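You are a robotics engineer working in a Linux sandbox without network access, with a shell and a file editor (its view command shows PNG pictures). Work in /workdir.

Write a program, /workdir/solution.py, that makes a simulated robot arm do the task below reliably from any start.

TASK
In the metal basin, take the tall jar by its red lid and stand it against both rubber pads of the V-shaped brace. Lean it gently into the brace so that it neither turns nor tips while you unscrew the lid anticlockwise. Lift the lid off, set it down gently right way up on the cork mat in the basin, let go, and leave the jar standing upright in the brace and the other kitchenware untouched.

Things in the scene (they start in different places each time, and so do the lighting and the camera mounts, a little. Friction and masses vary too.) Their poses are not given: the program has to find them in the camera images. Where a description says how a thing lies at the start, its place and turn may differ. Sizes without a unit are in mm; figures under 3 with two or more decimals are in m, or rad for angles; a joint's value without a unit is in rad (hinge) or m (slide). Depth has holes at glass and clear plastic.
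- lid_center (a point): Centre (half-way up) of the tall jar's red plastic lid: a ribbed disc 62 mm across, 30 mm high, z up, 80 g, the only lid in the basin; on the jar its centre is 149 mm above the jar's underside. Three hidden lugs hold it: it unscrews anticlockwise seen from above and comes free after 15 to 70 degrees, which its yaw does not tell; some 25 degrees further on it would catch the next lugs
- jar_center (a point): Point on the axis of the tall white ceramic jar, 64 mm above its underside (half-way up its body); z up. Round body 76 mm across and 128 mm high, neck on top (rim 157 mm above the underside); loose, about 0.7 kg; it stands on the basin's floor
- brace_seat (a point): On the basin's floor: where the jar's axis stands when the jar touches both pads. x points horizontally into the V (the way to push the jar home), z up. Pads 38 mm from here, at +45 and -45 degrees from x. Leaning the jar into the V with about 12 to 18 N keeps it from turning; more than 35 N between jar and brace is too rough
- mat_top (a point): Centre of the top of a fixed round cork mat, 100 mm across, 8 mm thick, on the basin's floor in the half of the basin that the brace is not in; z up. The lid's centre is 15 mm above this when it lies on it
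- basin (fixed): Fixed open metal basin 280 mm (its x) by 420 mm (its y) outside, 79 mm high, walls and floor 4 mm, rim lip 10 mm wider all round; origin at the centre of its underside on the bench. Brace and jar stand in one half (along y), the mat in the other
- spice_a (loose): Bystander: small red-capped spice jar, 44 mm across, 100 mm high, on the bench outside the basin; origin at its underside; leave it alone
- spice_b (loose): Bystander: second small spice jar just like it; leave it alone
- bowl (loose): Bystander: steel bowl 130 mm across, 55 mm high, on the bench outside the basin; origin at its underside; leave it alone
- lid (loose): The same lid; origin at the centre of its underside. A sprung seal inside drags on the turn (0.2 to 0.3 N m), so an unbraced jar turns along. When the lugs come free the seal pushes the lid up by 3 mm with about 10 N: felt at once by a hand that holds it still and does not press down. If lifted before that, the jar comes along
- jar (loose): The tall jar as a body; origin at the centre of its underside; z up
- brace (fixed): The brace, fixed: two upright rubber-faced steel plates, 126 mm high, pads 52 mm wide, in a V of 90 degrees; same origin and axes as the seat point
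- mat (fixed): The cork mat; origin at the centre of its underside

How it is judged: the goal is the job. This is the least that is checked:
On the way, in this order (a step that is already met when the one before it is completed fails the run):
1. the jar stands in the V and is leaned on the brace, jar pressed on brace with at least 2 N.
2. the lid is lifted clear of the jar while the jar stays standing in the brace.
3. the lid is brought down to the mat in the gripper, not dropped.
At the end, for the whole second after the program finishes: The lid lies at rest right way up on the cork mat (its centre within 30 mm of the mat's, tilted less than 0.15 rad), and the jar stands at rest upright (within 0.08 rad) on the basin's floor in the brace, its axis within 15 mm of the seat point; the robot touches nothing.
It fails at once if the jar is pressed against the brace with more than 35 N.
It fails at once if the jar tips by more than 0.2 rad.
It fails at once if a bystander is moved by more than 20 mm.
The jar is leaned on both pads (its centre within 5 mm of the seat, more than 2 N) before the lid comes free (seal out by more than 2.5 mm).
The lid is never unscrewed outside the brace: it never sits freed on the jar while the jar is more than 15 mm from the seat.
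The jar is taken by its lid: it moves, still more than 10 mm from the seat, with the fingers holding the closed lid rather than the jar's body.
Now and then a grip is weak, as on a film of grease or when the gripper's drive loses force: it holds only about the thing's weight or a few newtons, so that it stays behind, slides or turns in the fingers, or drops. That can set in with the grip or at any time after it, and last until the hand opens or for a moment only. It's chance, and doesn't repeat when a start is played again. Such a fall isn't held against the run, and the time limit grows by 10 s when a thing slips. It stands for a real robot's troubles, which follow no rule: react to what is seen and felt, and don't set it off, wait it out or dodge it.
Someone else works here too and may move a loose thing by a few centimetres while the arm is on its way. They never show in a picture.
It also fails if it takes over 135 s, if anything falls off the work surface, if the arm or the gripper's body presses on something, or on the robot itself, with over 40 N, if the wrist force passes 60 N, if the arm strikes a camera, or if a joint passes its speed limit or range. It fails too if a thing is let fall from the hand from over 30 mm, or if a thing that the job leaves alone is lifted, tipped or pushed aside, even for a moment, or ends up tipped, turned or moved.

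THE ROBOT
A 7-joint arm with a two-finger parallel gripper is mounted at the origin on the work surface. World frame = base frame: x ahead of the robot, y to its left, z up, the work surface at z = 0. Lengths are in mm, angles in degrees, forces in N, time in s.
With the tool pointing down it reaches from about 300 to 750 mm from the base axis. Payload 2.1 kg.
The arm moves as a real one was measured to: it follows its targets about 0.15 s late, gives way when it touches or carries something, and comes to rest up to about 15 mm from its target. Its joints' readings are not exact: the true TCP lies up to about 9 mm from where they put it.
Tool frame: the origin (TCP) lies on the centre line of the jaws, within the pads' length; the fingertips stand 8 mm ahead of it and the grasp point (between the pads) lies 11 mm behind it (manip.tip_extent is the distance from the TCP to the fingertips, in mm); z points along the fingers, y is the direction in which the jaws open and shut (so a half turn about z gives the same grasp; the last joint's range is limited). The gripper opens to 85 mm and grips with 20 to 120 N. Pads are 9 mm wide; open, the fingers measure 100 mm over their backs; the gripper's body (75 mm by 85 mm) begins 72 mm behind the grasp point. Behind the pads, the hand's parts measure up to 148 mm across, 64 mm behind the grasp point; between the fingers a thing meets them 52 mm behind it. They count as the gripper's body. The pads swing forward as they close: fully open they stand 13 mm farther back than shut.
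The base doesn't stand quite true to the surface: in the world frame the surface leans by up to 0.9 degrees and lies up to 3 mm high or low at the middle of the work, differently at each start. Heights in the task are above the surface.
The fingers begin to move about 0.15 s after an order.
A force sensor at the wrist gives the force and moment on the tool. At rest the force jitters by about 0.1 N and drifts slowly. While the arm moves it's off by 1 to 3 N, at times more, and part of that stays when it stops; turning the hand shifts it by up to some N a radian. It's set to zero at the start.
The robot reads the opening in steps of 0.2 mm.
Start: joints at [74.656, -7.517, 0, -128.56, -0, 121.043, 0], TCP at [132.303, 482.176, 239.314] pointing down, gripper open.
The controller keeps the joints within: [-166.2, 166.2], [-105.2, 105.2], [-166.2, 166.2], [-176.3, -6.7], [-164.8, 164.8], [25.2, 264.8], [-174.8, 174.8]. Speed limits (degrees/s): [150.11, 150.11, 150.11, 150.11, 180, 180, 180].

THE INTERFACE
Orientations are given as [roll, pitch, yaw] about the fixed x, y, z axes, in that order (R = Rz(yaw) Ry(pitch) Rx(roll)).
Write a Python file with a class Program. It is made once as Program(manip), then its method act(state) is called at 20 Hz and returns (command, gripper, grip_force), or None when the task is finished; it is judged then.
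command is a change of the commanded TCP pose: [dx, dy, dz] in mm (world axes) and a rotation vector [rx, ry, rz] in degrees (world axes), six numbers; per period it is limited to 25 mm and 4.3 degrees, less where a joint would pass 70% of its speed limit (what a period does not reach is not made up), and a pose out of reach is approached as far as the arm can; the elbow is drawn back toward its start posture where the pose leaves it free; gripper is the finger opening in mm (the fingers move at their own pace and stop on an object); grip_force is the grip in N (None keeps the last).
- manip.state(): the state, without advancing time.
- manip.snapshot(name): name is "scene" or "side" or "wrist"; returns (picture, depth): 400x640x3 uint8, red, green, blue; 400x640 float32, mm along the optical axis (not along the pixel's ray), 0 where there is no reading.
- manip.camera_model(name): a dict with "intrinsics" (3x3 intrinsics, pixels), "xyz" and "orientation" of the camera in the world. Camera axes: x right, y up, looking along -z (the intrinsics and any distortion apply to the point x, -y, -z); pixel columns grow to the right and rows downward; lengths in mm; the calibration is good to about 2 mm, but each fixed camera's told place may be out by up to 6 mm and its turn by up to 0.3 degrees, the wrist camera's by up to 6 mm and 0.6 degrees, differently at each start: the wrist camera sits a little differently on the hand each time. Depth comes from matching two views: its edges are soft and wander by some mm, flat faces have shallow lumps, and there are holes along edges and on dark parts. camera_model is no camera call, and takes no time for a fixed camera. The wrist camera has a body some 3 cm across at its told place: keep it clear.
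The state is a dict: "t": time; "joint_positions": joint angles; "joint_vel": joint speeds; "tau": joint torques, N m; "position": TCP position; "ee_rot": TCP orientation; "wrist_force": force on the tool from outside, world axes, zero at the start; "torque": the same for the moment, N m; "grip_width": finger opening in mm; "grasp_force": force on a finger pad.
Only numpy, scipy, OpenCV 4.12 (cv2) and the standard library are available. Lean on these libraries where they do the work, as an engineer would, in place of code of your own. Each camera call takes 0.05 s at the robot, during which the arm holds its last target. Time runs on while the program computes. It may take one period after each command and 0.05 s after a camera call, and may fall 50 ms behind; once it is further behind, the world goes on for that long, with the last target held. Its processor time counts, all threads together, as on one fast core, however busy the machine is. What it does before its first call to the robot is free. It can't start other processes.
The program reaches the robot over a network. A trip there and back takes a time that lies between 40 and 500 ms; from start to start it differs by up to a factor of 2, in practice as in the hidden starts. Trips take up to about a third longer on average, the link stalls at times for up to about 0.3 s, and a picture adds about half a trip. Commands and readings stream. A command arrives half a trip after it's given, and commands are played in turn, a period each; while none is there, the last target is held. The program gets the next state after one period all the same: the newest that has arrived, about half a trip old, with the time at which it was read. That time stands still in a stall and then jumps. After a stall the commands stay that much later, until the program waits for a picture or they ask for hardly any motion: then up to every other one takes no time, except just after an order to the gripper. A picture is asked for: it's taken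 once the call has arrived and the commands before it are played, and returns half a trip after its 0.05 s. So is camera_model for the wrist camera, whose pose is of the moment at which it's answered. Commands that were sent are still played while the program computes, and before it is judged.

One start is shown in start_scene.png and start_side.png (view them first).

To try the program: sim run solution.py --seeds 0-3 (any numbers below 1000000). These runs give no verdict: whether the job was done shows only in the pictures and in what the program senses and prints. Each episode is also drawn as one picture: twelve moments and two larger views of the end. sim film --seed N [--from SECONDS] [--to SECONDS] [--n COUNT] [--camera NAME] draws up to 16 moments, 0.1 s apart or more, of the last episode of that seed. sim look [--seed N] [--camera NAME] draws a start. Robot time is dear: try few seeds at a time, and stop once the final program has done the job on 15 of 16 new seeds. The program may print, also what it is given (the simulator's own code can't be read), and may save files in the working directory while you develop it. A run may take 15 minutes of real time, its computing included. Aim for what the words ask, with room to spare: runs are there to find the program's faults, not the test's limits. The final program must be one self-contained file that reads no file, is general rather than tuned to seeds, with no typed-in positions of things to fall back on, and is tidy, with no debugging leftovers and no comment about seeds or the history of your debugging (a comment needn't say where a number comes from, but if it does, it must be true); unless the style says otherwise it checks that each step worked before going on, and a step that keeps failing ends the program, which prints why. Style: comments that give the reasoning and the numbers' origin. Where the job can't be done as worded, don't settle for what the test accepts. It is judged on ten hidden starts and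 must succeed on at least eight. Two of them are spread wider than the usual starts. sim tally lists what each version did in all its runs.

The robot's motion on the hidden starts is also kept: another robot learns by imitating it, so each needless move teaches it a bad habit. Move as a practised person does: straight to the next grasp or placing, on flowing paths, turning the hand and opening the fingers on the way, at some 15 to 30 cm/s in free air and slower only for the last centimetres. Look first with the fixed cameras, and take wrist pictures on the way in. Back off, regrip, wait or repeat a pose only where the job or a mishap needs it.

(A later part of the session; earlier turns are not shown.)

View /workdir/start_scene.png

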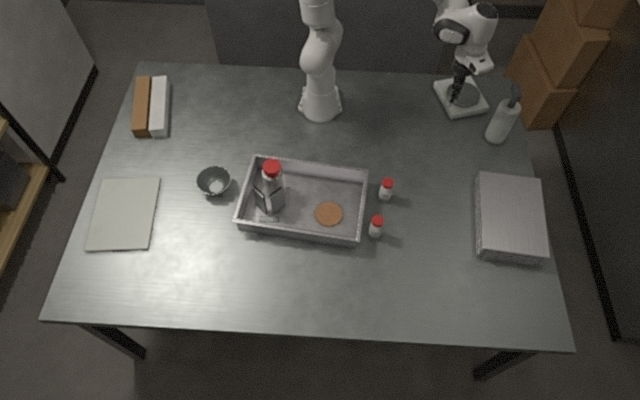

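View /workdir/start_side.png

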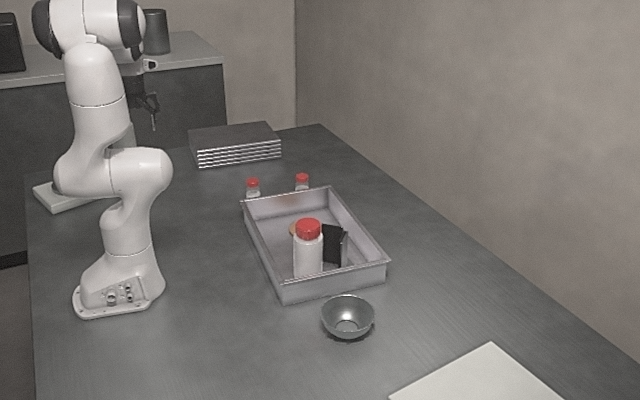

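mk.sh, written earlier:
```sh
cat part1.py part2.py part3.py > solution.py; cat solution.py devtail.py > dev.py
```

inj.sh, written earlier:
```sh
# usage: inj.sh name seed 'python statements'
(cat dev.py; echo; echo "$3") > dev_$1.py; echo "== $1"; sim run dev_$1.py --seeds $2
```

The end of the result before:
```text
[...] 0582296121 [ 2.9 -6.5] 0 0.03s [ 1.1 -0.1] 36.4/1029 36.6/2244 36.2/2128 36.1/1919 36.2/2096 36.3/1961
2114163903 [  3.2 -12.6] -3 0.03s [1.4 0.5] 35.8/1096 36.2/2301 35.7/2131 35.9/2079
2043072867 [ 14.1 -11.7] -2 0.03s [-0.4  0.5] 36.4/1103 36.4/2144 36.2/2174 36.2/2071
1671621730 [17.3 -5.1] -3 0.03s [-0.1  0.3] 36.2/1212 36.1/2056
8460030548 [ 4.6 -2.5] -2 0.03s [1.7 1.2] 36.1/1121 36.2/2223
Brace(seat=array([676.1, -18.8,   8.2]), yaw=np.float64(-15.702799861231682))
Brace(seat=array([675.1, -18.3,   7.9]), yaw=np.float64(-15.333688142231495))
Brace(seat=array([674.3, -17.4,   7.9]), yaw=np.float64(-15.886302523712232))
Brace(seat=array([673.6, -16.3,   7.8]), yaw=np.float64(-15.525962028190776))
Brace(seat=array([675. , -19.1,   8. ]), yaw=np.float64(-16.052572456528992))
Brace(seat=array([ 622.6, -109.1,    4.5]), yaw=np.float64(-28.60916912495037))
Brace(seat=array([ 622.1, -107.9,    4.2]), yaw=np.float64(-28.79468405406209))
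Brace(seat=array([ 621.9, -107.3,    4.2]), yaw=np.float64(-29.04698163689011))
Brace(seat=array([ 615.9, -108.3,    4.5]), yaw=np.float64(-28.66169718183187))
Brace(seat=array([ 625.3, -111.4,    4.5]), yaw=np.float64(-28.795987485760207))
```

```bash
cd /workdir && sh mk.sh && wc -l solution.py && cat solution.py
```

```bash
cd /workdir && cat devtail.py inj.sh ends.py; sim tally
```

```text
858 solution.py
"""Stand the tall jar in the V brace, unscrew its lid and lay the lid on the cork mat.

The scene camera gives the rough layout. A wrist picture on the way in places lid and
brace relative to the fingers, a second checks the grip, a third the result. In between
the job is done by feel. After a mishap the hand lets go, looks, and goes on from
whatever state the lid and the jar are then in.
Units: mm, degrees, N, N m, s.
"""
from collections import deque, namedtuple

import cv2
import numpy as np
from scipy.interpolate import BSpline
from scipy.ndimage import uniform_filter1d
from scipy.optimize import least_squares
from scipy.spatial.transform import Rotation

# Sizes from the task description.
LID_RADIUS, LID_HEIGHT = 31.0, 30.0
LID_TOP = 164.0           # over the floor, on the jar: centre at 149 plus half its height
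JAR_RADIUS = 38.0
PAD_WIDTH, PAD_HEIGHT = 52.0, 126.0
FLOOR = 4.0               # the basin's floor over the bench
MAT_RADIUS, MAT_THICKNESS = 50.0, 8.0
PLATE_THICKNESS = 10.0    # rubber and steel together, measured in wrist pictures

UP = np.array([0.0, 0.0, 1.0])
Brace = namedtuple("Brace", "seat yaw")


class Failure(Exception):
    """The job cannot go on; the message says why."""


class Mishap(Exception):
    """A step went wrong in a way that letting go, looking and gripping anew can mend."""

    def __init__(self, what, back_to=None):
        super().__init__(what)
        self.back_to = back_to    # where the hand should be when it opens, if not where it was heading


def euler(angles):
    return Rotation.from_euler("xyz", angles, degrees=True)


def pointing_down(yaw):
    return euler([180.0, 0.0, yaw])


def heading(yaw):
    return np.array([np.cos(np.radians(yaw)), np.sin(np.radians(yaw)), 0.0])


def apart(a, b):
    """Horizontal distance between two points."""
    return np.hypot(a[0] - b[0], a[1] - b[1])


def wrap(angle):
    return (angle + 180.0) % 360.0 - 180.0


# ---------------------------------------------------------------- perception

class View:
    """A picture with the world point behind each of its pixels."""

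    def __init__(self, picture, depth, intrinsics, origin, rotation):
        rows, cols = np.indices(depth.shape, dtype=np.float32)
        focal, cx, cy = intrinsics[0, 0], intrinsics[0, 2], intrinsics[1, 2]
        rays = np.dstack([(cols - cx) / focal, (cy - rows) / focal, -np.ones_like(rows)])
        self.rays = rays.astype(np.float32) @ rotation.as_matrix().T.astype(np.float32)
        self.origin, self.depth, self.valid = origin, depth, depth > 0
        self.points = self.rays * depth[..., None] + origin.astype(np.float32)
        self.focal = focal
        # Most of any picture is grey bench and steel: take the light's tint out with it.
        grey = np.median(picture[::4, ::4].reshape(-1, 3), axis=0) + 1.0
        balanced = cv2.transform(cv2.blur(picture, (3, 3)), np.diag(grey.mean() / grey))
        hue, self.saturation, value = cv2.split(cv2.cvtColor(balanced, cv2.COLOR_RGB2HSV))
        # The lid's hue is about 2 and the cork's about 15 (of 180). Their saturation is about 100,
        # but glare was seen to wash it out to 60. In dark pixels both are mere noise.
        coloured = (self.saturation > 35) & (value > 35)
        self.red = coloured & ((hue <= 8) | (hue > 168))
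        self.cork = coloured & (hue > 8) & (hue < 26)

    def blobs(self, mask, least):
        """The patches of a colour mask, each without the paler fringe of blur and reflections around it."""
        count, labels, stats, _ = cv2.connectedComponentsWithStats(mask.astype(np.uint8))
        patches = [labels == i for i in range(1, count) if stats[i, cv2.CC_STAT_AREA] >= least]
        return [patch & (self.saturation > 0.55 * np.percentile(self.saturation[patch], 75)) for patch in patches]

    def near(self, centre, radius):
        dx, dy = self.points[..., 0] - centre[0], self.points[..., 1] - centre[1]
        return self.valid & (dx * dx + dy * dy < radius * radius)

    def on_level(self, mask, z):
        """Where the rays of these pixels meet the level z. Colour edges are sharper than depth edges."""
        rays = self.rays[mask]
        return (self.origin + rays * ((z - self.origin[2]) / rays[:, 2:]))[:, :2].astype(np.float32)

    def obstacles(self, centre, floor):
        """Points of walls, brace and jar within the hand's span of `centre`."""
        # Soft depth edges leave stray points in mid-air, and the floor's lumps reach up to some 20 mm.
        step = cv2.morphologyEx(self.depth, cv2.MORPH_GRADIENT, np.ones((3, 3), np.uint8))
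        height = self.points[..., 2] - floor
        return self.points[self.near(centre, 130.0) & ~self.near(centre, LID_RADIUS + 6.0)
                           & (step < 0.04 * self.depth) & (height > 35.0) & (height < LID_TOP)]


def thin(points, most):
    return points[::len(points) // most + 1].astype(float)


def fit_circle(xy, radius):
    """Centre of the circle of known radius through the outline of these points."""
    hull = cv2.convexHull(np.ascontiguousarray(xy, dtype=np.float32))[:, 0].astype(float)
    return least_squares(lambda c: np.linalg.norm(hull - c, axis=1) - radius,
                         (hull.min(0) + hull.max(0)) / 2, loss="soft_l1", f_scale=0.5).x


def find_lid(view, lowest, highest):
    """Centre of the top of the red lid, if it is seen between these heights, else None.

    The spice jars' red caps are lower than the lid on its jar, and smaller (44 across against 62).
    """
    z = view.points[..., 2]
    found = []
    for blob in view.blobs(view.red, 100):
        seen = blob & view.valid
        if seen.sum() < 80:
            continue
        top = np.quantile(z[seen], 0.5, method="higher")
        # Depth noise grows with range: a band of 0.8 % of it covers the flat top.
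        band = max(2.5, 0.008 * (view.origin[2] - top))
        top = np.median(z[seen & (np.abs(z - top) < 2 * band)])
        face = (seen & (np.abs(z - top) < band)).astype(np.uint8)
        # Fill the depth's pinholes, then cut off the pads, which glow red beside the lid.
        size = 2 * int(0.1 * np.sqrt(face.sum())) + 1
        face = cv2.morphologyEx(face, cv2.MORPH_CLOSE, np.ones((3, 3), np.uint8))
        face = cv2.morphologyEx(face, cv2.MORPH_OPEN, cv2.getStructuringElement(cv2.MORPH_ELLIPSE, (size, size))) > 0
        if not (lowest < top < highest and face.any()):
            continue
        xy = view.on_level(face, top)
        pixel = (view.origin[2] - top) / view.focal
        if abs(cv2.minEnclosingCircle(xy)[1] - LID_RADIUS) < 4.0 + 2.5 * pixel:
            found.append((face.sum(), np.append(fit_circle(xy, LID_RADIUS), top)))
    return max(found, key=lambda f: f[0])[1] if found else None


def find_red(view, around, floor):
    """Rough place of the lid, whichever way up it lies and however little of it shows, or None."""
    height = view.points[..., 2] - floor
    # On the floor it reaches no higher than its width; on the jar it is over the spice jars' caps (100).
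    possible = (height < 2 * LID_RADIUS + MAT_THICKNESS) | ((height > PAD_HEIGHT) & (height < LID_TOP + LID_HEIGHT))
    found = view.blobs(view.red & possible & view.near(around, 300.0), 40)
    return np.median(view.points[max(found, key=np.sum)], axis=0).astype(float) if found else None


def lid_is_locked(view, lid):
    """Whether the lid sits right down on the jar.

    Its top is then 36 over the jar's shoulder (164 - 128); the seal lifts a freed lid by 3 more.
    The two states measured 36.5 and 40.
    """
    ring = view.near(lid, JAR_RADIUS - 1.0) & ~view.near(lid, LID_RADIUS + 2.5)
    drop = lid[2] - view.points[ring & ~(view.red & (view.saturation > 70))][:, 2]
    drop = drop[(drop > 32.0) & (drop < 48.0)]
    return len(drop) > 200 and np.percentile(drop, 25) < 38.3


def find_mat(view, around, floor):
    """Centre of the top of the cork mat within a basin's length of `around`, or None."""
    top = floor + MAT_THICKNESS
    low = view.near(around, 420.0) & (view.points[..., 2] < top + 25.0)
    for blob in sorted(view.blobs(view.cork & low, 100), key=np.sum, reverse=True):
        centre, radius = cv2.minEnclosingCircle(view.on_level(blob, top))
        if abs(radius - MAT_RADIUS) < 15.0:
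            return np.append(centre, top)
    return None


def plate_coordinates(xy, seat, yaw):
    """For points seen from above: the side of the V they are on, and their place across and along that side's pad."""
    ahead, left = (xy - seat) @ heading(yaw)[:2], (xy - seat) @ heading(yaw + 90.0)[:2]
    return np.sign(left), (ahead + np.abs(left)) / np.sqrt(2) - JAR_RADIUS, (ahead - np.abs(left)) / np.sqrt(2)


def plate_distance(xy, seat, yaw):
    """Distance of points from the nearer of the brace's two plates, seen from above."""
    _, across, along = plate_coordinates(xy, seat, yaw)
    return np.hypot(np.maximum(np.abs(across - PLATE_THICKNESS / 2) - PLATE_THICKNESS / 2, 0.0),
                    np.maximum(np.abs(along) - PAD_WIDTH / 2, 0.0))


def find_brace(view, lid, floor):
    """The brace near the jar, or None."""
    # Near the jar only the plates rise over the basin's rim (75 over its floor) and are not red.
    height = view.points[..., 2] - floor
    mask = view.near(lid, 200.0) & ~view.near(lid, JAR_RADIUS + 4.0) & (height > 88.0) & (height < PAD_HEIGHT + 12.0)
    for cap in view.blobs(view.red, 40):
        mask &= cv2.dilate(cap.astype(np.uint8), np.ones((5, 5), np.uint8)) == 0
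    points = view.points[mask]
    if len(points) < 40:
        return None

    # Match the V's outline against a plan of the points, yaw by yaw.
    cell, half, reach = 3.0, 25, 95
    plan = np.zeros((2 * reach + 1, 2 * reach + 1), np.float32)
    plan[tuple(np.round((points[:, :2] - lid[:2]) / cell + reach).astype(int).T)] = 1.0
    grid = (np.indices((2 * half + 1, 2 * half + 1)).reshape(2, -1).T - half) * cell
    matches = []
    for yaw in np.arange(-180.0, 180.0, 8.0):
        outline = np.exp(-(plate_distance(grid, 0.0, yaw) / cell) ** 2).reshape(2 * half + 1, -1)
        _, score, _, (col, row) = cv2.minMaxLoc(cv2.matchTemplate(plan, outline.astype(np.float32), cv2.TM_CCORR))
        matches.append((score, *(lid[:2] + (np.array([row, col]) + half - reach) * cell), yaw))
    rough = np.array(max(matches)[1:])

    # Polish the best match: all points lie within a plate, those below its top on the face toward the camera.
    points = thin(points[plate_distance(points[:, :2], rough[:2], rough[2]) < 8.0], 1200)
    xy = points[:, :2]
    side, _, along = plate_coordinates(xy, rough[:2], rough[2])
    upright = (points[:, 2] < floor + PAD_HEIGHT - 8.0) & (np.abs(along) < PAD_WIDTH / 2 - 5.0)
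    behind = [(view.origin[:2] - rough[:2]) @ heading(rough[2] + turn)[:2] > JAR_RADIUS + PLATE_THICKNESS / 2
              for turn in (45.0, -45.0)]
    face = PLATE_THICKNESS * np.where(side > 0, *behind)[upright]

    def misfit(pose):
        across = plate_coordinates(xy[upright], pose[:2], pose[2])[1]
        return np.r_[plate_distance(xy, pose[:2], pose[2]), across - face]

    x, y, yaw = least_squares(misfit, rough, loss="cauchy", f_scale=1.5).x
    # One plate alone would fit in two ways: both must have been seen.
    seen = side[plate_distance(xy, [x, y], yaw) < 2.0]
    if min(np.sum(seen > 0), np.sum(seen < 0)) < max(8, 0.05 * len(seen)):
        return None
    return Brace(np.array([x, y, floor]), wrap(yaw))


def survey(picture, depth, camera):
    """A fixed camera's view with the lid, brace and mat in it, or None without lid or mat.

    The brace may be None: from this far, a plate seen edge-on leaves hardly any depth.
    """
    origin, rotation = camera["xyz"], euler(camera["orientation"])
    view = View(picture, depth, camera["intrinsics"], origin, rotation)
    lid = find_lid(view, LID_TOP - 35.0, LID_TOP + 45.0)
    if lid is None:
        return None
    # The depth's scale is out by up to about 1.5 %; the bench around the jar, at z = 0, puts it right.
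    z = view.points[..., 2]
    bench = np.median(z[view.near(lid, 350.0) & (np.abs(z) < 40.0)])
    view = View(picture, depth * np.float32(origin[2] / (origin[2] - bench)), camera["intrinsics"], origin, rotation)
    lid = find_lid(view, LID_TOP - 20.0, LID_TOP + 25.0)
    if lid is None:
        return None
    brace, mat = find_brace(view, lid, FLOOR), find_mat(view, lid, FLOOR)
    return None if mat is None else (view, lid, brace, mat)


def finger_offset(points):
    """How far the open fingers appear from where they are, given a wrist picture's points in the tool frame.

    That is the error of the camera's told mount. It can be 6 mm, and the pads are only 9 wide.
    """
    x, y, z = points.T
    offsets = []
    for side in (-1.0, 1.0):
        finger = (np.abs(x) < 20.0) & (np.abs(side * y - 48.0) < 18.0) & (z > -45.0) & (z < 10.0)
        shank = finger & (z > -35.0) & (z < -18.0)
        if shank.sum() < 100:
            raise Failure("the wrist camera does not see the fingers")
        # The pad's inner face, 42.5 from the centre line; its edge toward the camera, 4.5 from it.
        face = np.percentile(side * y[shank], 8)
        edge = np.percentile(x[shank & (side * y < face + 1.5)], 5)
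        # The open fingertips stand 5 behind the TCP (8 ahead when shut, less 13 of swing).
        tip = np.percentile(z[finger & (x < edge + 1.5) & (side * y < face + 6.0)], 99.5)
        offsets.append([edge + 4.5, side * (face - 42.5), tip + 5.0])
    return np.mean(offsets, axis=0)


def clear_yaw(obstacles, tcp, yaw):
    """A yaw near `yaw` at which the hand can come straight down to `tcp` among these points."""
    # The hand as boxes: height over the TCP at which each begins, its centre and half sizes along tool x, y.
    # Open fingers and linkage as measured in wrist pictures, body as described, camera at its told place.
    boxes = [(0.0, 0.0, 0.0, 10.0, 57.0), (42.0, 0.0, 0.0, 20.0, 74.0), (78.0, 0.0, 0.0, 38.0, 43.0),
             (135.0, -74.0, -21.0, 20.0, 20.0)]
    around = thin(obstacles, 3000) - tcp
    # The last joint reads about bearing - yaw, and must stay within 175 either way.
    bearing = np.degrees(np.arctan2(tcp[1], tcp[0]))
    choices = [yaw + turn for turn in range(-120, 121, 10) if abs(bearing - yaw - turn) < 162.0]

    def room(choice):
        x, y, z = (around @ pointing_down(choice).as_matrix()).T
        gaps = [np.where(-z > begin, np.maximum(np.abs(x - cx) - half_x, np.abs(y - cy) - half_y), np.inf)
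                for begin, cx, cy, half_x, half_y in boxes]
        # The five nearest points may be noise. More than 6 mm of room is not worth a turn.
        return np.sort(np.r_[np.min(gaps, axis=0), [6.0] * 6])[5]

    # Nor is less than a millimetre gained for every ten degrees.
    return max(choices, key=lambda choice: room(choice) - 0.1 * abs(choice - yaw))


# ---------------------------------------------------------------- the arm

PERIOD = 0.05
# The arm's geometry as modified Denavit-Hartenberg rows (a, d, alpha). With the
< truncated lines 309-589 >
...m.sense(self.manip.state())
        if watch:
            watch()
        # An arm that is held up by something says nothing about its own errors, or about the force sensor's.
        if np.linalg.norm(arm.exerted) < 5.0:
            arm.anchor()
            if arm.opening != SHUT:
                arm.force_zero = arm.state["wrist_force"].copy()
        intrinsics, origin, rotation = self.mount
        if self.mount_error is None:
            view = View(picture, depth, intrinsics, origin, rotation)
            self.mount_error = finger_offset(view.points[view.valid])
        hand = euler(arm.state["ee_rot"])
        return View(picture, depth, intrinsics, arm.position + hand.apply(origin - self.mount_error), hand * rotation)

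    def lid_in(self, view):
        return find_lid(view, self.floor + LID_HEIGHT - 10.0, self.floor + LID_TOP + LID_HEIGHT)

    def measure_brace(self, view, lid):
        """Take the brace's pose from a wrist picture of the closed jar, and correct the mat's with it."""
        self.brace = find_brace(view, lid, lid[2] - LID_TOP)
        if self.brace is None:
            return
        self.floor = self.brace.seat[2]
        # Scene camera and arm disagree by up to 20 mm, but by nearly the same all over the basin.
        # The brace shows this best, since someone may have moved the jar in between.
        if self.scene_brace is not None and apart(self.brace.seat, self.scene_brace.seat) < 35.0:
            self.mat = self.mat + self.brace.seat - self.scene_brace.seat
        else:
            self.mat = np.r_[(self.mat + lid - self.scene_lid)[:2], self.floor + MAT_THICKNESS]

    def search(self, view):
        """Where to look for a lid that the wrist picture does not show lying or standing right way up."""
        middle = (self.scene_lid + self.mat) / 2
        spot = find_red(view, middle, self.floor)
        for name in ("scene", "side"):
            if spot is None:
                camera = self.manip.camera_model(name)
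                picture, depth = self.manip.snapshot(name)
                fixed = View(picture, depth, camera["intrinsics"], camera["xyz"], euler(camera["orientation"]))
                spot = find_red(fixed, middle, FLOOR)
        return middle if spot is None else spot

    def sight_lid(self):
        """Look until the hand has a good view of the lid; returns its top and the yaw to grip it with."""
        arm, rise = self.arm, 0.0
        for _ in range(4):
            view = yield from self.look()
            lid, yaw = self.lid_in(view), arm.yaw
            if lid is None:
                lid = self.search(view)
                if apart(lid, arm.position) < 10.0 and arm.position[2] > self.floor + LID_TOP + 30.0:
                    break             # this was already the best view of it
            elif lid[2] < self.floor + PAD_HEIGHT and self.brace is not None:
                # It lies in the basin, perhaps by a wall: come straight down, turned so as to fit.
                obstacles = view.obstacles(lid, self.floor)
                below_fingers = obstacles[:, 2] < arm.position[2] - 20.0
                yaw = clear_yaw(obstacles[below_fingers], lid - GRIP_DEPTH * UP, yaw)
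                if apart(lid, arm.position) < 30.0 and abs(yaw - arm.yaw) < 25.0:
                    return lid, yaw
            else:
                if self.brace is None:
                    self.measure_brace(view, lid)
                if self.brace is not None:
                    if lid_is_locked(view, lid) or self.jar_came_along:
                        # The hand turns only if it is well off, as when an earlier try has used up the wrist.
                        yaw = np.clip(yaw, grip_yaw(self.brace) - 20.0, grip_yaw(self.brace) + 10.0)
                    return lid, yaw
                rise += 50.0          # a finger hides a plate
            height = self.floor + LID_TOP + LOOK_HEIGHT + rise
            upward = [np.r_[arm.goal[:2], z] for z in (height - 30.0, height) if z > arm.goal[2] + 5.0]
            yield from self.move([*upward, np.r_[lid[:2], height]], 200.0, yaw, slow=[(-15.0, 80.0)])
        raise Failure("the wrist camera does not show the lid and the brace" if self.brace is None
                      else "the wrist camera does not show the lid right way up")

    # ------------------------------------------------------------ the steps

    def take_lid(self):
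        """Grip the lid wherever it is; returns whether it is still locked to the jar."""
        arm = self.arm
        lid, yaw = yield from self.sight_lid()
        grip = lid - GRIP_DEPTH * UP
        clear = lid + 15.0 * UP       # the open fingertips are 20 over the lid
        if arm.goal[2] > clear[2]:
            corners = [np.r_[lid[:2], (arm.goal[2] + clear[2]) / 2], clear, grip]
        elif max(abs((lid - arm.goal) @ heading(angle + 90.0)) for angle in np.linspace(arm.yaw, yaw, 5)) < 9.0:
            corners = [grip]          # already astride it, with 11.5 to spare on either side
        else:
            out = np.r_[arm.goal[:2], clear[2]]
            corners = [out, out + 15.0 * UP, clear + 15.0 * UP, clear, grip]

        def touched():
            if arm.exerted[2] < -6.0 and arm.position[2] > grip[2] + 6.0:
                raise Mishap("a finger came down on something", back_to=arm.position + 25.0 * UP)

        yield from self.move(corners, 150.0, yaw, slow=[(-30.0, 60.0)], watch=touched)
        yield from self.wait(0.1, touched)
        arm.opening = SHUT
        # The fingers start 0.15 s late and need 0.2 s.
        view = yield from self.look(0.5, touched)
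        lid = self.lid_in(view)
        if lid is None or not self.holds_lid():
            raise Mishap("the fingers closed beside the lid")
        self.check_grip()
        self.in_hand = lid - arm.position
        locked = lid[2] > self.floor + PAD_HEIGHT and (lid_is_locked(view, lid) or self.jar_came_along)
        # To bear jar and lean, the lid's widest point has to be on the pads, which reach 4.5 either way.
        centred = abs(self.in_hand @ heading(arm.yaw)) < (4.0 if locked else 8.0)
        if not centred or not GRIP_DEPTH - 9.0 < self.in_hand[2] < GRIP_DEPTH + 6.0:
            raise Mishap("the lid sits badly between the pads")
        self.jar_came_along = False
        return locked

    def seated_tcp(self):
        return self.brace.seat + LID_TOP * UP - self.in_hand

    def stand_jar_in_brace(self):
        """Lift the jar a little, since dragged by its lid it would tip, and stand it just short of the pads."""
        arm, seat = self.arm, self.seated_tcp()
        if apart(arm.goal, seat) < 7.0:
            return
        into, left = heading(self.brace.yaw), heading(self.brace.yaw + 90.0)
        start = arm.goal.copy()
        x, y = (start - seat) @ into, (start - seat) @ left
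        # Reach the V's centre line before the pads. From beside a plate, first back away from its outer edge.
        plan = [(x, y)]
        if abs(y) > 20.0 and x > -JAR_RADIUS:
            plan.append((-JAR_RADIUS, y))
        plan += [(min(max(plan[-1][0], -abs(y) - 8.0, -JAR_RADIUS), -4.0), 0.0), (-3.0, 0.0)]
        corners = [np.r_[(seat + a * into + b * left)[:2], start[2] + CARRY_HEIGHT] for a, b in plan]
        down = corners[-1] - CARRY_HEIGHT * UP

        def carried():
            self.check_grip()
            # The hand is up, but less than half of the weight hangs on it.
            if arm.position[2] > start[2] + CARRY_HEIGHT / 2 + 1.0 and arm.exerted[2] < JAR_WEIGHT / 2:
                raise Mishap("the jar has slipped down in the fingers")
            if np.hypot(*arm.exerted[:2]) > 10.0:
                raise Mishap("the jar has run into something")

        try:
            yield from self.ramp(JAR_WEIGHT * UP, start + CARRY_HEIGHT * UP, 0.7, carried)
            # Should the jar slip, the hand drags its lid on until that is known. 20 mm tip it by 0.13 rad at most.
            yield from self.move([*corners[1:], down], 20.0 / self.delay, watch=carried)
        except Mishap as mishap:
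            # Back to where it happened, and down to where the jar stands.
            mishap.back_to = np.r_[arm.position[:2], start[2]]
            raise

    def hold_lean(self):
        """One period of force control: the lean along the V, nothing across it, only the lid's weight upward."""
        arm, into = self.arm, heading(self.brace.yaw)
        wanted = LEAN * into + LID_WEIGHT * UP
        error = wanted - arm.exerted
        # A gain of 0.4 per delay settles without swinging.
        extra = np.clip(arm.force - wanted + 0.4 * PERIOD / self.delay * error, -5.0, 5.0)
        # What joint friction holds back now reaches the brace when the seal lifts the hand, so add little to the lean.
        arm.force = wanted + extra - max(extra @ into - 3.0, 0.0) * into
        return error

    def check_seated(self):
        self.check_grip()
        # Under the lean, rubber and fingers give by about 2 mm.
        if apart(self.arm.position, self.seated_tcp() + 2.0 * heading(self.brace.yaw)) > 9.0:
            raise Mishap("the hand is not over the brace's seat")

    def lean(self):
        """Hand the jar's weight over to the floor while pushing it home, until the sensor shows the lean."""
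        arm, into = self.arm, heading(self.brace.yaw)
        home = np.r_[self.seated_tcp()[:2], arm.goal[2]]
        yield from self.ramp(LEAN * into + LID_WEIGHT * UP, home, 1.2, self.check_grip)
        yield from self.wait(self.delay - 0.2, self.check_grip)
        for _ in range(round(4.0 / PERIOD)):
            self.check_seated()
            error = self.hold_lean()
            if abs(error @ into) < 2.0 and np.linalg.norm(error) < 4.0:
                break
            yield
        else:
            raise Mishap("the lean does not settle")
        if arm.position[2] > self.seated_tcp()[2] + 7.0:
            raise Mishap("the fingers have slid up the lid")

    def unscrew(self):
        """Turn until the seal lifts the hand, then ease off the lean."""
        arm = self.arm
        start_yaw, lowest, dragging = arm.yaw, arm.position[2], 0.0
        heights, pushes = deque(maxlen=10), deque(maxlen=10)      # over the last half second
        # The hand turns on by about 10 degrees before the news is back, of the 25 to the next lugs.
        speed = 10.0 / (self.delay + 0.1)
        for tick in range(round(20.0 / PERIOD)):
            arm.yaw += speed * PERIOD * ease((tick + 1) / 6.0)
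            self.hold_lean()
            yield
            self.check_seated()
            # The lid creeps up by 1 mm at the lugs' ends, then jumps the rest of its 3 mm. The hand is
            # then pushed by 3 N or more and rises quickly; fingers that slide up the lid do neither.
            lowest = min(lowest, arm.position[2])
            heights.append(arm.position[2])
            pushes.append(-arm.exerted[2])
            if heights[-1] > lowest + 2.0 and (max(pushes) > 1.5 or heights[-1] > heights[0] + 1.4):
                break
            # Under the lean the sensor reads the drag as 0.07 to 0.22 N m.
            turned = wrap(arm.state["ee_rot"][2] - start_yaw)
            if arm.twist > 0.04:
                dragging = turned
            if turned > dragging + 15.0:
                raise Mishap("the fingers slide round the lid")
            # The lid is free by 70 degrees, unless it slips or the jar turns along.
            if turned > 85.0 or arm.state["joint_positions"][6] < -158.0:
                raise Mishap("the lid has not come free")
        else:
            raise Mishap("the hand does not turn")
        # The lid has 23 mm of neck to slide off. Any force across that would drag the jar.
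        yield from self.ramp(LID_WEIGHT * UP, np.r_[arm.position[:2], lowest + 3.5], 0.7)

    def lay_lid_on_mat(self):
        """Lift the lid straight off, swing it over to the mat, feel for the mat and let go."""
        arm = self.arm
        start = arm.goal.copy()
        place = self.mat + LID_HEIGHT * UP - self.in_hand
        yaw = clear_yaw(self.near_mat + self.mat, place, arm.yaw)
        # The curve runs straight up for 35 mm, which clears the neck by 12. Off the floor, it first clears the jar.
        top = max(start[2] + 50.0, self.floor + LID_TOP + 30.0 if apart(start, place) > MAT_RADIUS else 0.0)
        # The mat's height is known to about 5 mm: creep from 7 over it until it is felt.
        corners = [np.r_[start[:2], top - 30.0], np.r_[start[:2], top], np.r_[place[:2], top],
                   np.r_[place[:2], min(place[2] + 60.0, top - 10.0)], place - 15.0 * UP]
        # Gently off the neck, and so slowly onto the mat that only 6 mm (5 N) more are ordered before it is felt.
        slow = [(30.0, 50.0), (-35.0, 60.0), (-22.0, 6.0 / self.delay)]
        arm.force = LID_WEIGHT * UP
        heights = []

        def landed():
            # Even a slack grip may hold 80 g, and the mat is the best place to open it: go on while the lid is there.
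            if not self.holds_lid():
                raise Mishap("the lid has slipped out of the fingers", back_to=arm.goal + 10.0 * UP)
            lifting = arm.position[2] > start[2] + 3.0 and apart(arm.position, start) < 10.0
            if lifting and arm.exerted[2] > JAR_WEIGHT / 2 + 1.0:
                self.jar_came_along = True
                raise Mishap("the jar comes up with the lid")
            heights.append(arm.position[2])
            coming_down = max(heights) > start[2] + 20.0 and arm.position[2] < place[2] + 20.0
            # The force reading wanders while the arm moves, so the hand must have stopped sinking as well.
            return coming_down and arm.exerted[2] < -1.5 and np.ptp(heights[-5:]) < 1.0

        try:
            felt = yield from self.move(corners, 220.0, yaw, slow, landed)
            for _ in range(round((self.delay + 0.5) / PERIOD)):
                if felt:
                    break
                yield
                felt = landed()
        except Mishap:
            if self.jar_came_along:
                yield from self.move([np.r_[start[:2], arm.goal[2]], start], 50.0)
            raise
        if not felt:
            raise Failure("the mat was not felt under the lid")
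        # Take the pressure off as the fingers open, or the hand would sink onto the mat.
        arm.opening = RELEASED
        yield from self.ramp(np.zeros(3), np.r_[arm.goal[:2], max(arm.goal[2], arm.position[2] - 2.0)], 0.4)
        yield from self.move([arm.goal + 80.0 * UP], 200.0, slow=[(10.0, 60.0)])

    def check_lid_on_mat(self):
        view = yield from self.look(settle=0.15)
        mat, lid = find_mat(view, self.mat, self.mat[2] - MAT_THICKNESS), self.lid_in(view)
        if mat is not None:
            self.mat = mat
        # Within 19 mm of the centre the whole lid is on the mat.
        if lid is None or apart(lid, self.mat) > MAT_RADIUS - LID_RADIUS:
            raise Mishap("the lid is not lying on the middle of the mat")
```

```text


import pickle as _pk, time as _tm
np.set_printoptions(precision=2, suppress=True, linewidth=200)
_Base = Program
JARCHECK = True
FAULT = None
NOBRACE = False
SCENE_OFF = np.zeros(3)
SIGHT_OFF = (0, 0)
class _M:
    def __init__(s, m, pics): s.m, s.pics = m, pics; s.tip_extent = m.tip_extent
    def state(s): return s.m.state()
    def camera_model(s, n):
        c = s.m.camera_model(n); s.pics.append(('model', n, c, s.m.state())); return c
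    def snapshot(s, n):
        r = s.m.snapshot(n); s.pics.append(('pic', n, r, s.m.state())); return r
class Program(_Base):
    def __init__(s, m):
        s._log, s._pics = [], []
        super().__init__(_M(m, s._pics))
    def job(s):
        try: yield from super().job()
        except Failure as f: print('Stopped:', f)
        t = s.arm.state['t']
        p = [p for p in s._pics if p[:2] == ('pic', 'wrist')][-1]; st = p[3]; h = euler(st['ee_rot'])
        v = View(*p[2], s.mount[0], st['position'] + h.apply(s.mount[1] - s.mount_error), h * s.mount[2]); lid = s.lid_in(v)
        u = heading(s.brace.yaw); L = [l for l in s._log if l['where'].endswith('unscrew')]
        if L:
            F = np.array([-l['st']['wrist_force'] @ u for l in s._log]); Fl = np.array([-l['st']['wrist_force'] @ u for l in L])
            d = np.array([l['st']['position'] - s.brace.seat for l in L])
            print('lean min/med/peak %.1f %.1f %.1f' % (Fl.min(), np.median(Fl), F.max()), 'turn %.0f' % (L[-1]['yaw'] - L[0]['yaw']), 'tcp-seat', (d @ u)[[0, -1]], (d @ heading(s.brace.yaw + 90))[[0, -1]])
        print('t %.1f' % t, 'lid-mat', None if lid is None else lid - s.mat, 'delay %.2f' % s.delay, 'brace', s.brace.seat, round(s.brace.yaw), 'mat', s.mat, 'inhand', s.in_hand)
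        if JARCHECK:
            hi = s.floor + 240
            yield from s.move([np.r_[s.arm.goal[:2], hi], np.r_[s.arm.goal[:2], hi], np.r_[s.brace.seat[:2], hi]], 300.0)
            v = yield from s.look(0.4)
            P = v.points[v.near(s.brace.seat, 45) & (np.abs(v.points[..., 2] - s.floor - 157) < 4)]
            if len(P) > 50:
                c, r = cv2.minEnclosingCircle(P[:, :2].copy()); c = fit_circle(P[:, :2], r - .7); b = find_brace(v, np.r_[c, s.floor + 164], s.floor)
                e = np.r_[c, 0] - (b or s.brace).seat
                print('jar neck - seat: %.1f %.1f' % (e @ u, e @ heading(s.brace.yaw + 90)), 'r %.0f' % r, b is not None)
            else: print('JAR NOT SEEN')
    def look_around(s):
        super().look_around(); s.scene_lid = s.scene_lid + SCENE_OFF
        if NOBRACE: s.scene_brace = None
    def sight_lid(s):
        lid, yaw = yield from super().sight_lid()
        if not getattr(s, '_once', False): lid = lid + SIGHT_OFF[0] * heading(yaw) + SIGHT_OFF[1] * heading(yaw + 90); s._once = True
        return lid, yaw
    def _save(s):
        name = '/workdir/data/r_%d.pkl' % _tm.time_ns()
        _pk.dump((s._log, s._pics), open(name, 'wb')); print(name)
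    def act(s, st):
        try: r = super().act(st)
        except Exception:
            s._save(); raise
        a = s.arm; g, names = s.script, []
        while g is not None and getattr(g, 'gi_frame', None) is not None:
            names.append(g.gi_code.co_name); g = g.gi_yieldfrom
        s._log.append(dict(st=st, goal=a.goal.copy(), yaw=a.yaw, force=a.force.copy(), trim=a.trim.copy(), sliding=a.sliding.copy(),
                           sp=a.sent[0].copy(), sr=a.sent[1].as_matrix(), opening=a.opening, where='/'.join(names)))
        w = '/'.join(names)
        if FAULT and r is not None and not getattr(s, '_done', False):
            where, after, width, ticks = FAULT
            if where in w or getattr(s, '_n', 0) > 0: s._n = getattr(s, '_n', 0) + 1
            if getattr(s, '_n', 0) > after:
                if a.opening > 60 or s._n > after + ticks: s._done = True
                else: r = (r[0], width, r[2])
        if r is None or (len(s._log) == 2400): s._save()
        return r
# usage: inj.sh name seed 'python statements'
(cat dev.py; echo; echo "$3") > dev_$1.py; echo "== $1"; sim run dev_$1.py --seeds $2
import cv2,glob,sys,numpy as np
ims=[]
for s in sys.argv[1:]:
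    f=max(glob.glob('pics/film_*_%s.png'%s),key=lambda f:int(f.split('_')[1])); im=cv2.imread(f)[675:]
    a=cv2.resize(im[:,:600],(400,300)); b=cv2.resize(im[130:370,760:1080],(400,300),interpolation=cv2.INTER_CUBIC)
    ims.append(cv2.putText(np.hstack([a,b]),s,(300,25),0,.8,(0,255,255),2))
cv2.imwrite('m.png',np.vstack([np.hstack(ims[i:i+2]) for i in range(0,len(ims),2)]))
versions 1-6: 15 runs
version 7, dev_turn.py: 1 runs, on seeds 11; peak wrist force 25 N, highest fall 0 mm, largest shift of a thing to be left alone 0 mm
version 8, dev_lift.py: 1 runs, on seeds 12; peak wrist force 18 N, highest fall 0 mm, largest shift of a thing to be left alone 0 mm
version 9, dev_drop.py: 1 runs, on seeds 13; peak wrist force 18 N, highest fall 156 mm, largest shift of a thing to be left alone 0 mm
version 10, dev_land.py: 1 runs, on seeds 14; peak wrist force 16 N, highest fall 76 mm, largest shift of a thing to be left alone 0 mm
version 11, dev_floor.py: 1 runs, on seeds 15; peak wrist force 18 N, highest fall 129 mm, largest shift of a thing to be left alone 0 mm
version 12, dev_grease.py: 1 runs, on seeds 16; peak wrist force 18 N, highest fall 0 mm, largest shift of a thing to be left alone 0 mm
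version 13, dev_falsepop.py: 1 runs, on seeds 17; peak wrist force 18 N, highest fall 0 mm, largest shift of a thing to be left alone 0 mm
version 14, dev_pried.py: 1 runs, on seeds 18; peak wrist force 18 N, highest fall 0 mm, largest shift of a thing to be left alone 0 mm
version 15, dev_grease.py: 1 runs, on seeds 19; peak wrist force 17 N, highest fall 0 mm, largest shift of a thing to be left alone 0 mm
version 16, solution.py: 8 runs, on seeds 200-207; peak wrist force 22 N, highest fall 0 mm, largest shift of a thing to be left alone 0 mm
version 17, probe2.py: 25 runs, on seeds 206,300-323; peak wrist force 0 N, highest fall 0 mm, largest shift of a thing to be left alone 0 mm
version 18, dev_plain.py: 2 runs, on seeds 202,207; peak wrist force 18 N, highest fall 0 mm, largest shift of a thing to be left alone 0 mm
The program as it stands hasn't run.
```

```bash
cd /workdir && sed -n 305,595p solution.py
```

```text

PERIOD = 0.05
# The arm's geometry as modified Denavit-Hartenberg rows (a, d, alpha). With the
# tool's length they reproduce the reported TCP from the reported joints.
LINKS = [(0, 333, 0), (0, 0, -90), (0, 316, 90), (82.5, 0, 90), (-82.5, 384, -90), (0, 0, 90), (88, 0, 90)]
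TOOL_LENGTH = 290.4
# The arm is pulled to its target by a spring at each joint and one at the TCP, against
# dry friction in the joints. These are fitted to logged joint torques.
JOINT_STIFFNESS = np.array([42.0, 48.0, 41.0, 41.0, 28.0, 23.0, 15.0])   # N m/rad
TCP_STIFFNESS = np.array([260.0, 390.0, 710.0, 3.0, 4.0, 2.0])           # N/m, N m/rad
JOINT_FRICTION = np.array([0.85, 1.0, 0.8, 1.0, 0.8, 0.88, 0.5])         # N m
ELBOW_RETURN = 0.04       # share of the third joint's angle that the controller takes back each period
TO_SI = np.array([1e-3] * 3 + [np.pi / 180.0] * 3)
OPEN = 85.0
GRIP_FORCE = 80.0         # the 9 mm pads must hold the jar upright against the lean, not just its weight


def jacobian(joints):
    """TCP velocity and spin per joint speed, in SI units."""
    frame, frames = np.eye(4), []
    for (a, d, alpha), q in zip(LINKS, np.radians(joints)):
        ca, sa, c, s = np.cos(np.radians(alpha)), np.sin(np.radians(alpha)), np.cos(q), np.sin(q)
        frame = frame @ [[c, -s, 0, a], [s * ca, c * ca, -sa, -sa * d], [s * sa, c * sa, ca, ca * d], [0, 0, 0, 1]]
        frames.append(frame)
    axes, origins = np.array(frames)[:, :3, 2], np.array(frames)[:, :3, 3]
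    tcp = origins[-1] + TOOL_LENGTH * axes[-1]
    return np.vstack([np.cross(axes, tcp - origins).T / 1000.0, axes.T])


def timed_path(corners, speed, slow=(), accel=450.0):
    """One point per period along a smooth curve from the first corner to the last, cutting the others.

    `slow` lists (length, speed) limits: over the path's first mm if the length is positive, else over its last.
    """
    corners = np.array(corners, dtype=float)
    degree = min(2, len(corners) - 1)
    knots = np.r_[[0.0] * degree, np.linspace(0.0, 1.0, len(corners) - degree + 1), [1.0] * degree]
    spline, along = BSpline(knots, corners, degree), np.linspace(0.0, 1.0, 400)
    curve = spline(along)
    steps = np.linalg.norm(np.diff(curve, axis=0), axis=1) + 1e-9
    done = np.cumsum(steps) - steps / 2
    left = steps.sum() - done
    # Limits on the squared speed: the ends, the bends, the slow stretches.
    bend = np.linalg.norm(np.gradient(np.diff(curve, axis=0) / steps[:, None], axis=0), axis=1) / steps
    limit = np.minimum(speed ** 2, np.minimum(2 * accel * np.minimum(done, left), accel / (bend + 1e-9) + 100.0))
    for length, creep in slow:
        limit = np.where((done if length > 0 else left) < abs(length), np.minimum(limit, creep ** 2), limit)
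    # Each limit also holds back its neighbours, through the acceleration.
    limit = np.minimum.accumulate(limit - 2 * accel * done) + 2 * accel * done
    limit = np.minimum.accumulate((limit - 2 * accel * left)[::-1])[::-1] + 2 * accel * left
    times = np.r_[0.0, np.cumsum(steps / np.sqrt(np.maximum(limit, 1e-9)))]
    ticks = np.arange(-1, np.ceil(times[-1] / PERIOD) + 3) * PERIOD
    # A running mean over a quarter of a second takes out the jerks that would set the soft arm swinging.
    return np.column_stack([uniform_filter1d(np.interp(ticks, times, axis), 5, mode="nearest") for axis in curve.T])


def ease(share):
    share = np.clip(share, 0.0, 1.0)
    return share * share * (3.0 - 2.0 * share)


class Arm:
    """Turns a wanted pose and force into commands for a soft arm with sticky joints.

    Readings come back some 0.5 s after the command that caused them, too late to steer by.
    So the command leads the goal by the spring travel that friction and the force will take up.
    """

    def __init__(self, state):
        self.goal, self.yaw = state["position"].copy(), state["ee_rot"][2]
        self.force = np.zeros(3)          # what the hand is to exert
        self.opening = OPEN
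        self.state, self.recent = state, [state]    # readings are averaged over three periods
        self.force_zero = np.zeros(3)
        self.trim = np.zeros(6)           # what the model misses, learnt whenever the arm is at rest
        self.sliding = np.zeros(7)        # the way each joint last moved, -1 to 1
        self.last_goal = np.r_[self.goal, 0.0, 0.0, self.yaw]
        self.sent = (self.goal.copy(), euler(state["ee_rot"]))

    def sense(self, state):
        self.state = state
        if state["t"] > self.recent[-1]["t"]:
            self.recent = [old for old in self.recent if old["t"] > state["t"] - 0.13] + [state]

    @property
    def position(self):
        return self.state["position"]

    @property
    def exerted(self):
        """The force that the hand exerts; z is positive when it carries something."""
        return self.force_zero - np.mean([state["wrist_force"] for state in self.recent], axis=0)

    @property
    def twist(self):
        """The moment with which the hand turns something anticlockwise about its own axis."""
        return np.mean([euler(state["ee_rot"]).apply(UP) @ state["torque"] for state in self.recent])

    def anchor(self):
        """Take the place where the arm has come to rest as its goal, without changing the command."""
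        error = self.goal - self.position
        self.trim[:3] += error
        self.last_goal[:3] -= error
        self.goal = self.goal - error

    def command(self):
        joints = self.state["joint_positions"]
        jac = jacobian(joints)
        inverse = np.linalg.pinv(jac)
        goal = np.r_[self.goal, 0.0, 0.0, self.yaw]
        elbow = (np.eye(7) - inverse @ jac)[:, 2] * -np.radians(joints[2]) * ELBOW_RETURN
        travel = np.degrees(inverse @ ((goal - self.last_goal) * TO_SI) + elbow)
        self.last_goal = goal
        # Friction changes sides over half a degree of travel, in no less than a quarter of a second.
        self.sliding = np.clip(self.sliding + np.clip(travel / 0.25, -0.4, 0.4), -1.0, 1.0)
        # Only most of the friction is made up for: too much would push a resting joint on.
        torque = jac[:3].T @ self.force + 0.8 * JOINT_FRICTION * self.sliding
        stiffness = np.diag(JOINT_STIFFNESS) + jac.T @ np.diag(TCP_STIFFNESS) @ jac
        lead = jac @ np.linalg.solve(stiffness, torque) / TO_SI + self.trim
        shift = self.goal + lead[:3] - self.sent[0]
        rotation = Rotation.from_rotvec(lead[3:], degrees=True) * pointing_down(self.yaw)
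        turn = (rotation * self.sent[1].inv()).as_rotvec(degrees=True)
        # Stay inside the limits per period (25 mm, 4.3 degrees), so that `sent` remains true.
        shift *= min(1.0, 22.0 / (np.linalg.norm(shift) + 1e-9))
        turn *= min(1.0, 4.0 / (np.linalg.norm(turn) + 1e-9))
        self.sent = (self.sent[0] + shift, Rotation.from_rotvec(turn, degrees=True) * self.sent[1])
        return np.r_[shift, turn], self.opening, GRIP_FORCE


# ---------------------------------------------------------------- the job

TRIES = 6
LOOK_HEIGHT = 55.0        # TCP over the lid for the picture on the way in; the fingers hide little from here
GRIP_DEPTH = 23.0         # TCP under the lid's top: the fingertips stay 10 over the jar's shoulder and the brace
SHUT = 50.0               # fingers that lose the lid stop here, instead of squeezing it away like a pip
RELEASED = 74.0           # enough to let go of the lid, without spreading toward the basin's walls
JAR_WEIGHT, LID_WEIGHT = 7.7, 0.8     # 0.7 kg and 80 g together; 80 g
CARRY_HEIGHT = 9.0
LEAN = 14.0               # within the advised 12 to 18 N; the two pads together feel about 20 of the 35 N allowed


def grip_yaw(brace):
    """The hand's yaw before unscrewing.

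    The jaws then start 25 degrees short of the line of the lean and turn through it, so a pad
    pushes the lid and little rests on friction. The last joint must have 90 degrees left, too.
    """
    bearing = np.degrees(np.arctan2(brace.seat[1], brace.seat[0]))
    return min(brace.yaw + 65.0, bearing + 70.0)


class Program:
    def __init__(self, manip):
        self.manip = manip
        self.arm = Arm(manip.state())
        self.delay = 0.6              # from a command to the reading of its effect; measured at the first picture
        self.mount = None             # wrist camera: intrinsics, and place and turn in the tool frame
        self.mount_error = None
        self.scene_lid = self.scene_brace = None    # as the scene camera saw them
        self.brace = None             # as the wrist camera saw it, so in the arm's own slightly untrue coordinates
        self.floor = FLOOR
        self.mat = self.near_mat = None
        self.in_hand = None           # from the TCP to the top of the held lid
        self.jar_came_along = False
        self.script = self.job()

    def act(self, state):
        """The job is a generator that sets the arm's goal and yields once per period."""
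        self.arm.sense(state)
        try:
            next(self.script)
        except StopIteration:
            return None
        except Failure as failure:
            print("Stopped:", failure)
            return None
        return self.arm.command()

    def job(self):
        self.look_around()
        lid = self.scene_lid
        yaw = self.arm.yaw if self.scene_brace is None else grip_yaw(self.scene_brace)
        yield from self.move([lid + 135.0 * UP, lid + LOOK_HEIGHT * UP], 280.0, yaw, slow=[(-20.0, 80.0)])
        for _ in range(TRIES):
            try:
                locked = yield from self.take_lid()
                if locked:
                    yield from self.stand_jar_in_brace()
                    yield from self.lean()
                    yield from self.unscrew()
                yield from self.lay_lid_on_mat()
                yield from self.check_lid_on_mat()
                return
            except Mishap as mishap:
                print(f"At {self.arm.state['t']:.1f} s: {mishap}")
                yield from self.let_go(mishap.back_to)
        raise Failure(f"the job went wrong {TRIES} times")

    # ------------------------------------------------------------ moving

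    def wait(self, seconds, watch=None):
        for _ in range(round(seconds / PERIOD)):
            yield
            if watch:
                watch()

    def move(self, corners, speed, yaw=None, slow=(), watch=None):
        """Follow a path, turning on the way. `watch` may raise a Mishap, or end the move by returning True."""
        arm = self.arm
        path = timed_path([arm.goal, *corners], speed, slow)
        start, turn = arm.yaw, 0.0 if yaw is None else yaw - arm.yaw
        # The turn is over before the final approach, and averages at most 50 degrees/s.
        turning = max(0.7 * len(path), abs(turn) / 50.0 / PERIOD)
        for i in range(max(len(path), int(np.ceil(turning)))):
            arm.goal, arm.yaw = path[min(i, len(path) - 1)], start + turn * ease((i + 1) / turning)
            yield
            if watch and watch():
                return True
        return False

    def ramp(self, force, goal, seconds, watch=None):
        """Blend to another force and a goal close by."""
        arm = self.arm
        old_force, old_goal, count = arm.force, arm.goal, round(seconds / PERIOD)
        for i in range(1, count + 1):
            share = ease(i / count)
            arm.force, arm.goal = old_force + (force - old_force) * share, old_goal + (goal - old_goal) * share
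            yield
            if watch:
                watch()

    def holds_lid(self):
        # The pads give a little: on the 62 mm lid the opening reads 59.
        return 55.0 < self.arm.state["grip_width"] < 65.0

    def check_grip(self):
        if not self.holds_lid():
            raise Mishap("the fingers have lost the lid")
        # Even a moment's slack lets the lid shift in the fingers, with a jolt that feels like the seal's.
        if self.arm.state["grasp_force"] < GRIP_FORCE / 2:
            raise Mishap("the grip has gone slack")

    def let_go(self, back_to):
        """Stop leaning or lifting, then open. Opening first would let the tensed arm spring forward."""
        arm = self.arm
        if arm.opening == SHUT:
            if not self.holds_lid():
                arm.opening = OPEN
            yield from self.ramp(np.zeros(3), arm.goal if back_to is None else back_to, 0.4)
        elif back_to is not None:
            yield from self.ramp(np.zeros(3), back_to, 0.4)
        arm.opening = OPEN
        yield from self.wait(0.2)

    # ------------------------------------------------------------ looking

    def look_around(self):
        """Find lid, brace and mat with the scene camera."""
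        manip, arm = self.manip, self.arm
        # Asked once, at rest: later poses of the wrist camera follow from the hand's, with no trip to the robot.
        camera, state = manip.camera_model("wrist"), manip.state()
        to_hand = euler(state["ee_rot"]).inv()
        self.mount = (camera["intrinsics"], to_hand.apply(camera["xyz"] - state["position"]),
                      to_hand * euler(camera["orientation"]))
        # Only the scene camera looks down steeply enough to show both plates and the whole mat.
        for _ in range(3):
            asked = manip.state()["t"]
            picture, depth = manip.snapshot("scene")
            # A picture takes 0.05 s and a trip and a half; a command's effect is read a trip and the arm's lag later.
            self.delay = np.clip((manip.state()["t"] - asked - 0.05) / 1.5, 0.1, 0.55) + 0.2
            found = survey(picture, depth, manip.camera_model("scene"))
            if found is not None:
                view, self.scene_lid, self.scene_brace, self.mat = found
                self.near_mat = view.obstacles(self.mat, FLOOR) - self.mat
                arm.sense(manip.state())
                return
        raise Failure("the scene camera does not show the lid and the mat")

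    def look(self, settle=0.3, watch=None):
        """A wrist picture. Its pose is read some 0.2 s after it is taken, so the arm has to be at rest."""
        arm = self.arm
        yield from self.wait(settle, watch)
        picture, depth = self.manip.snapshot("wrist")
        arm.sense(self.manip.state())
        if watch:
            watch()
        # An arm that is held up by something says nothing about its own errors, or about the force sensor's.
        if np.linalg.norm(arm.exerted) < 5.0:
            arm.anchor()
            if arm.opening != SHUT:
                arm.force_zero = arm.state["wrist_force"].copy()
```

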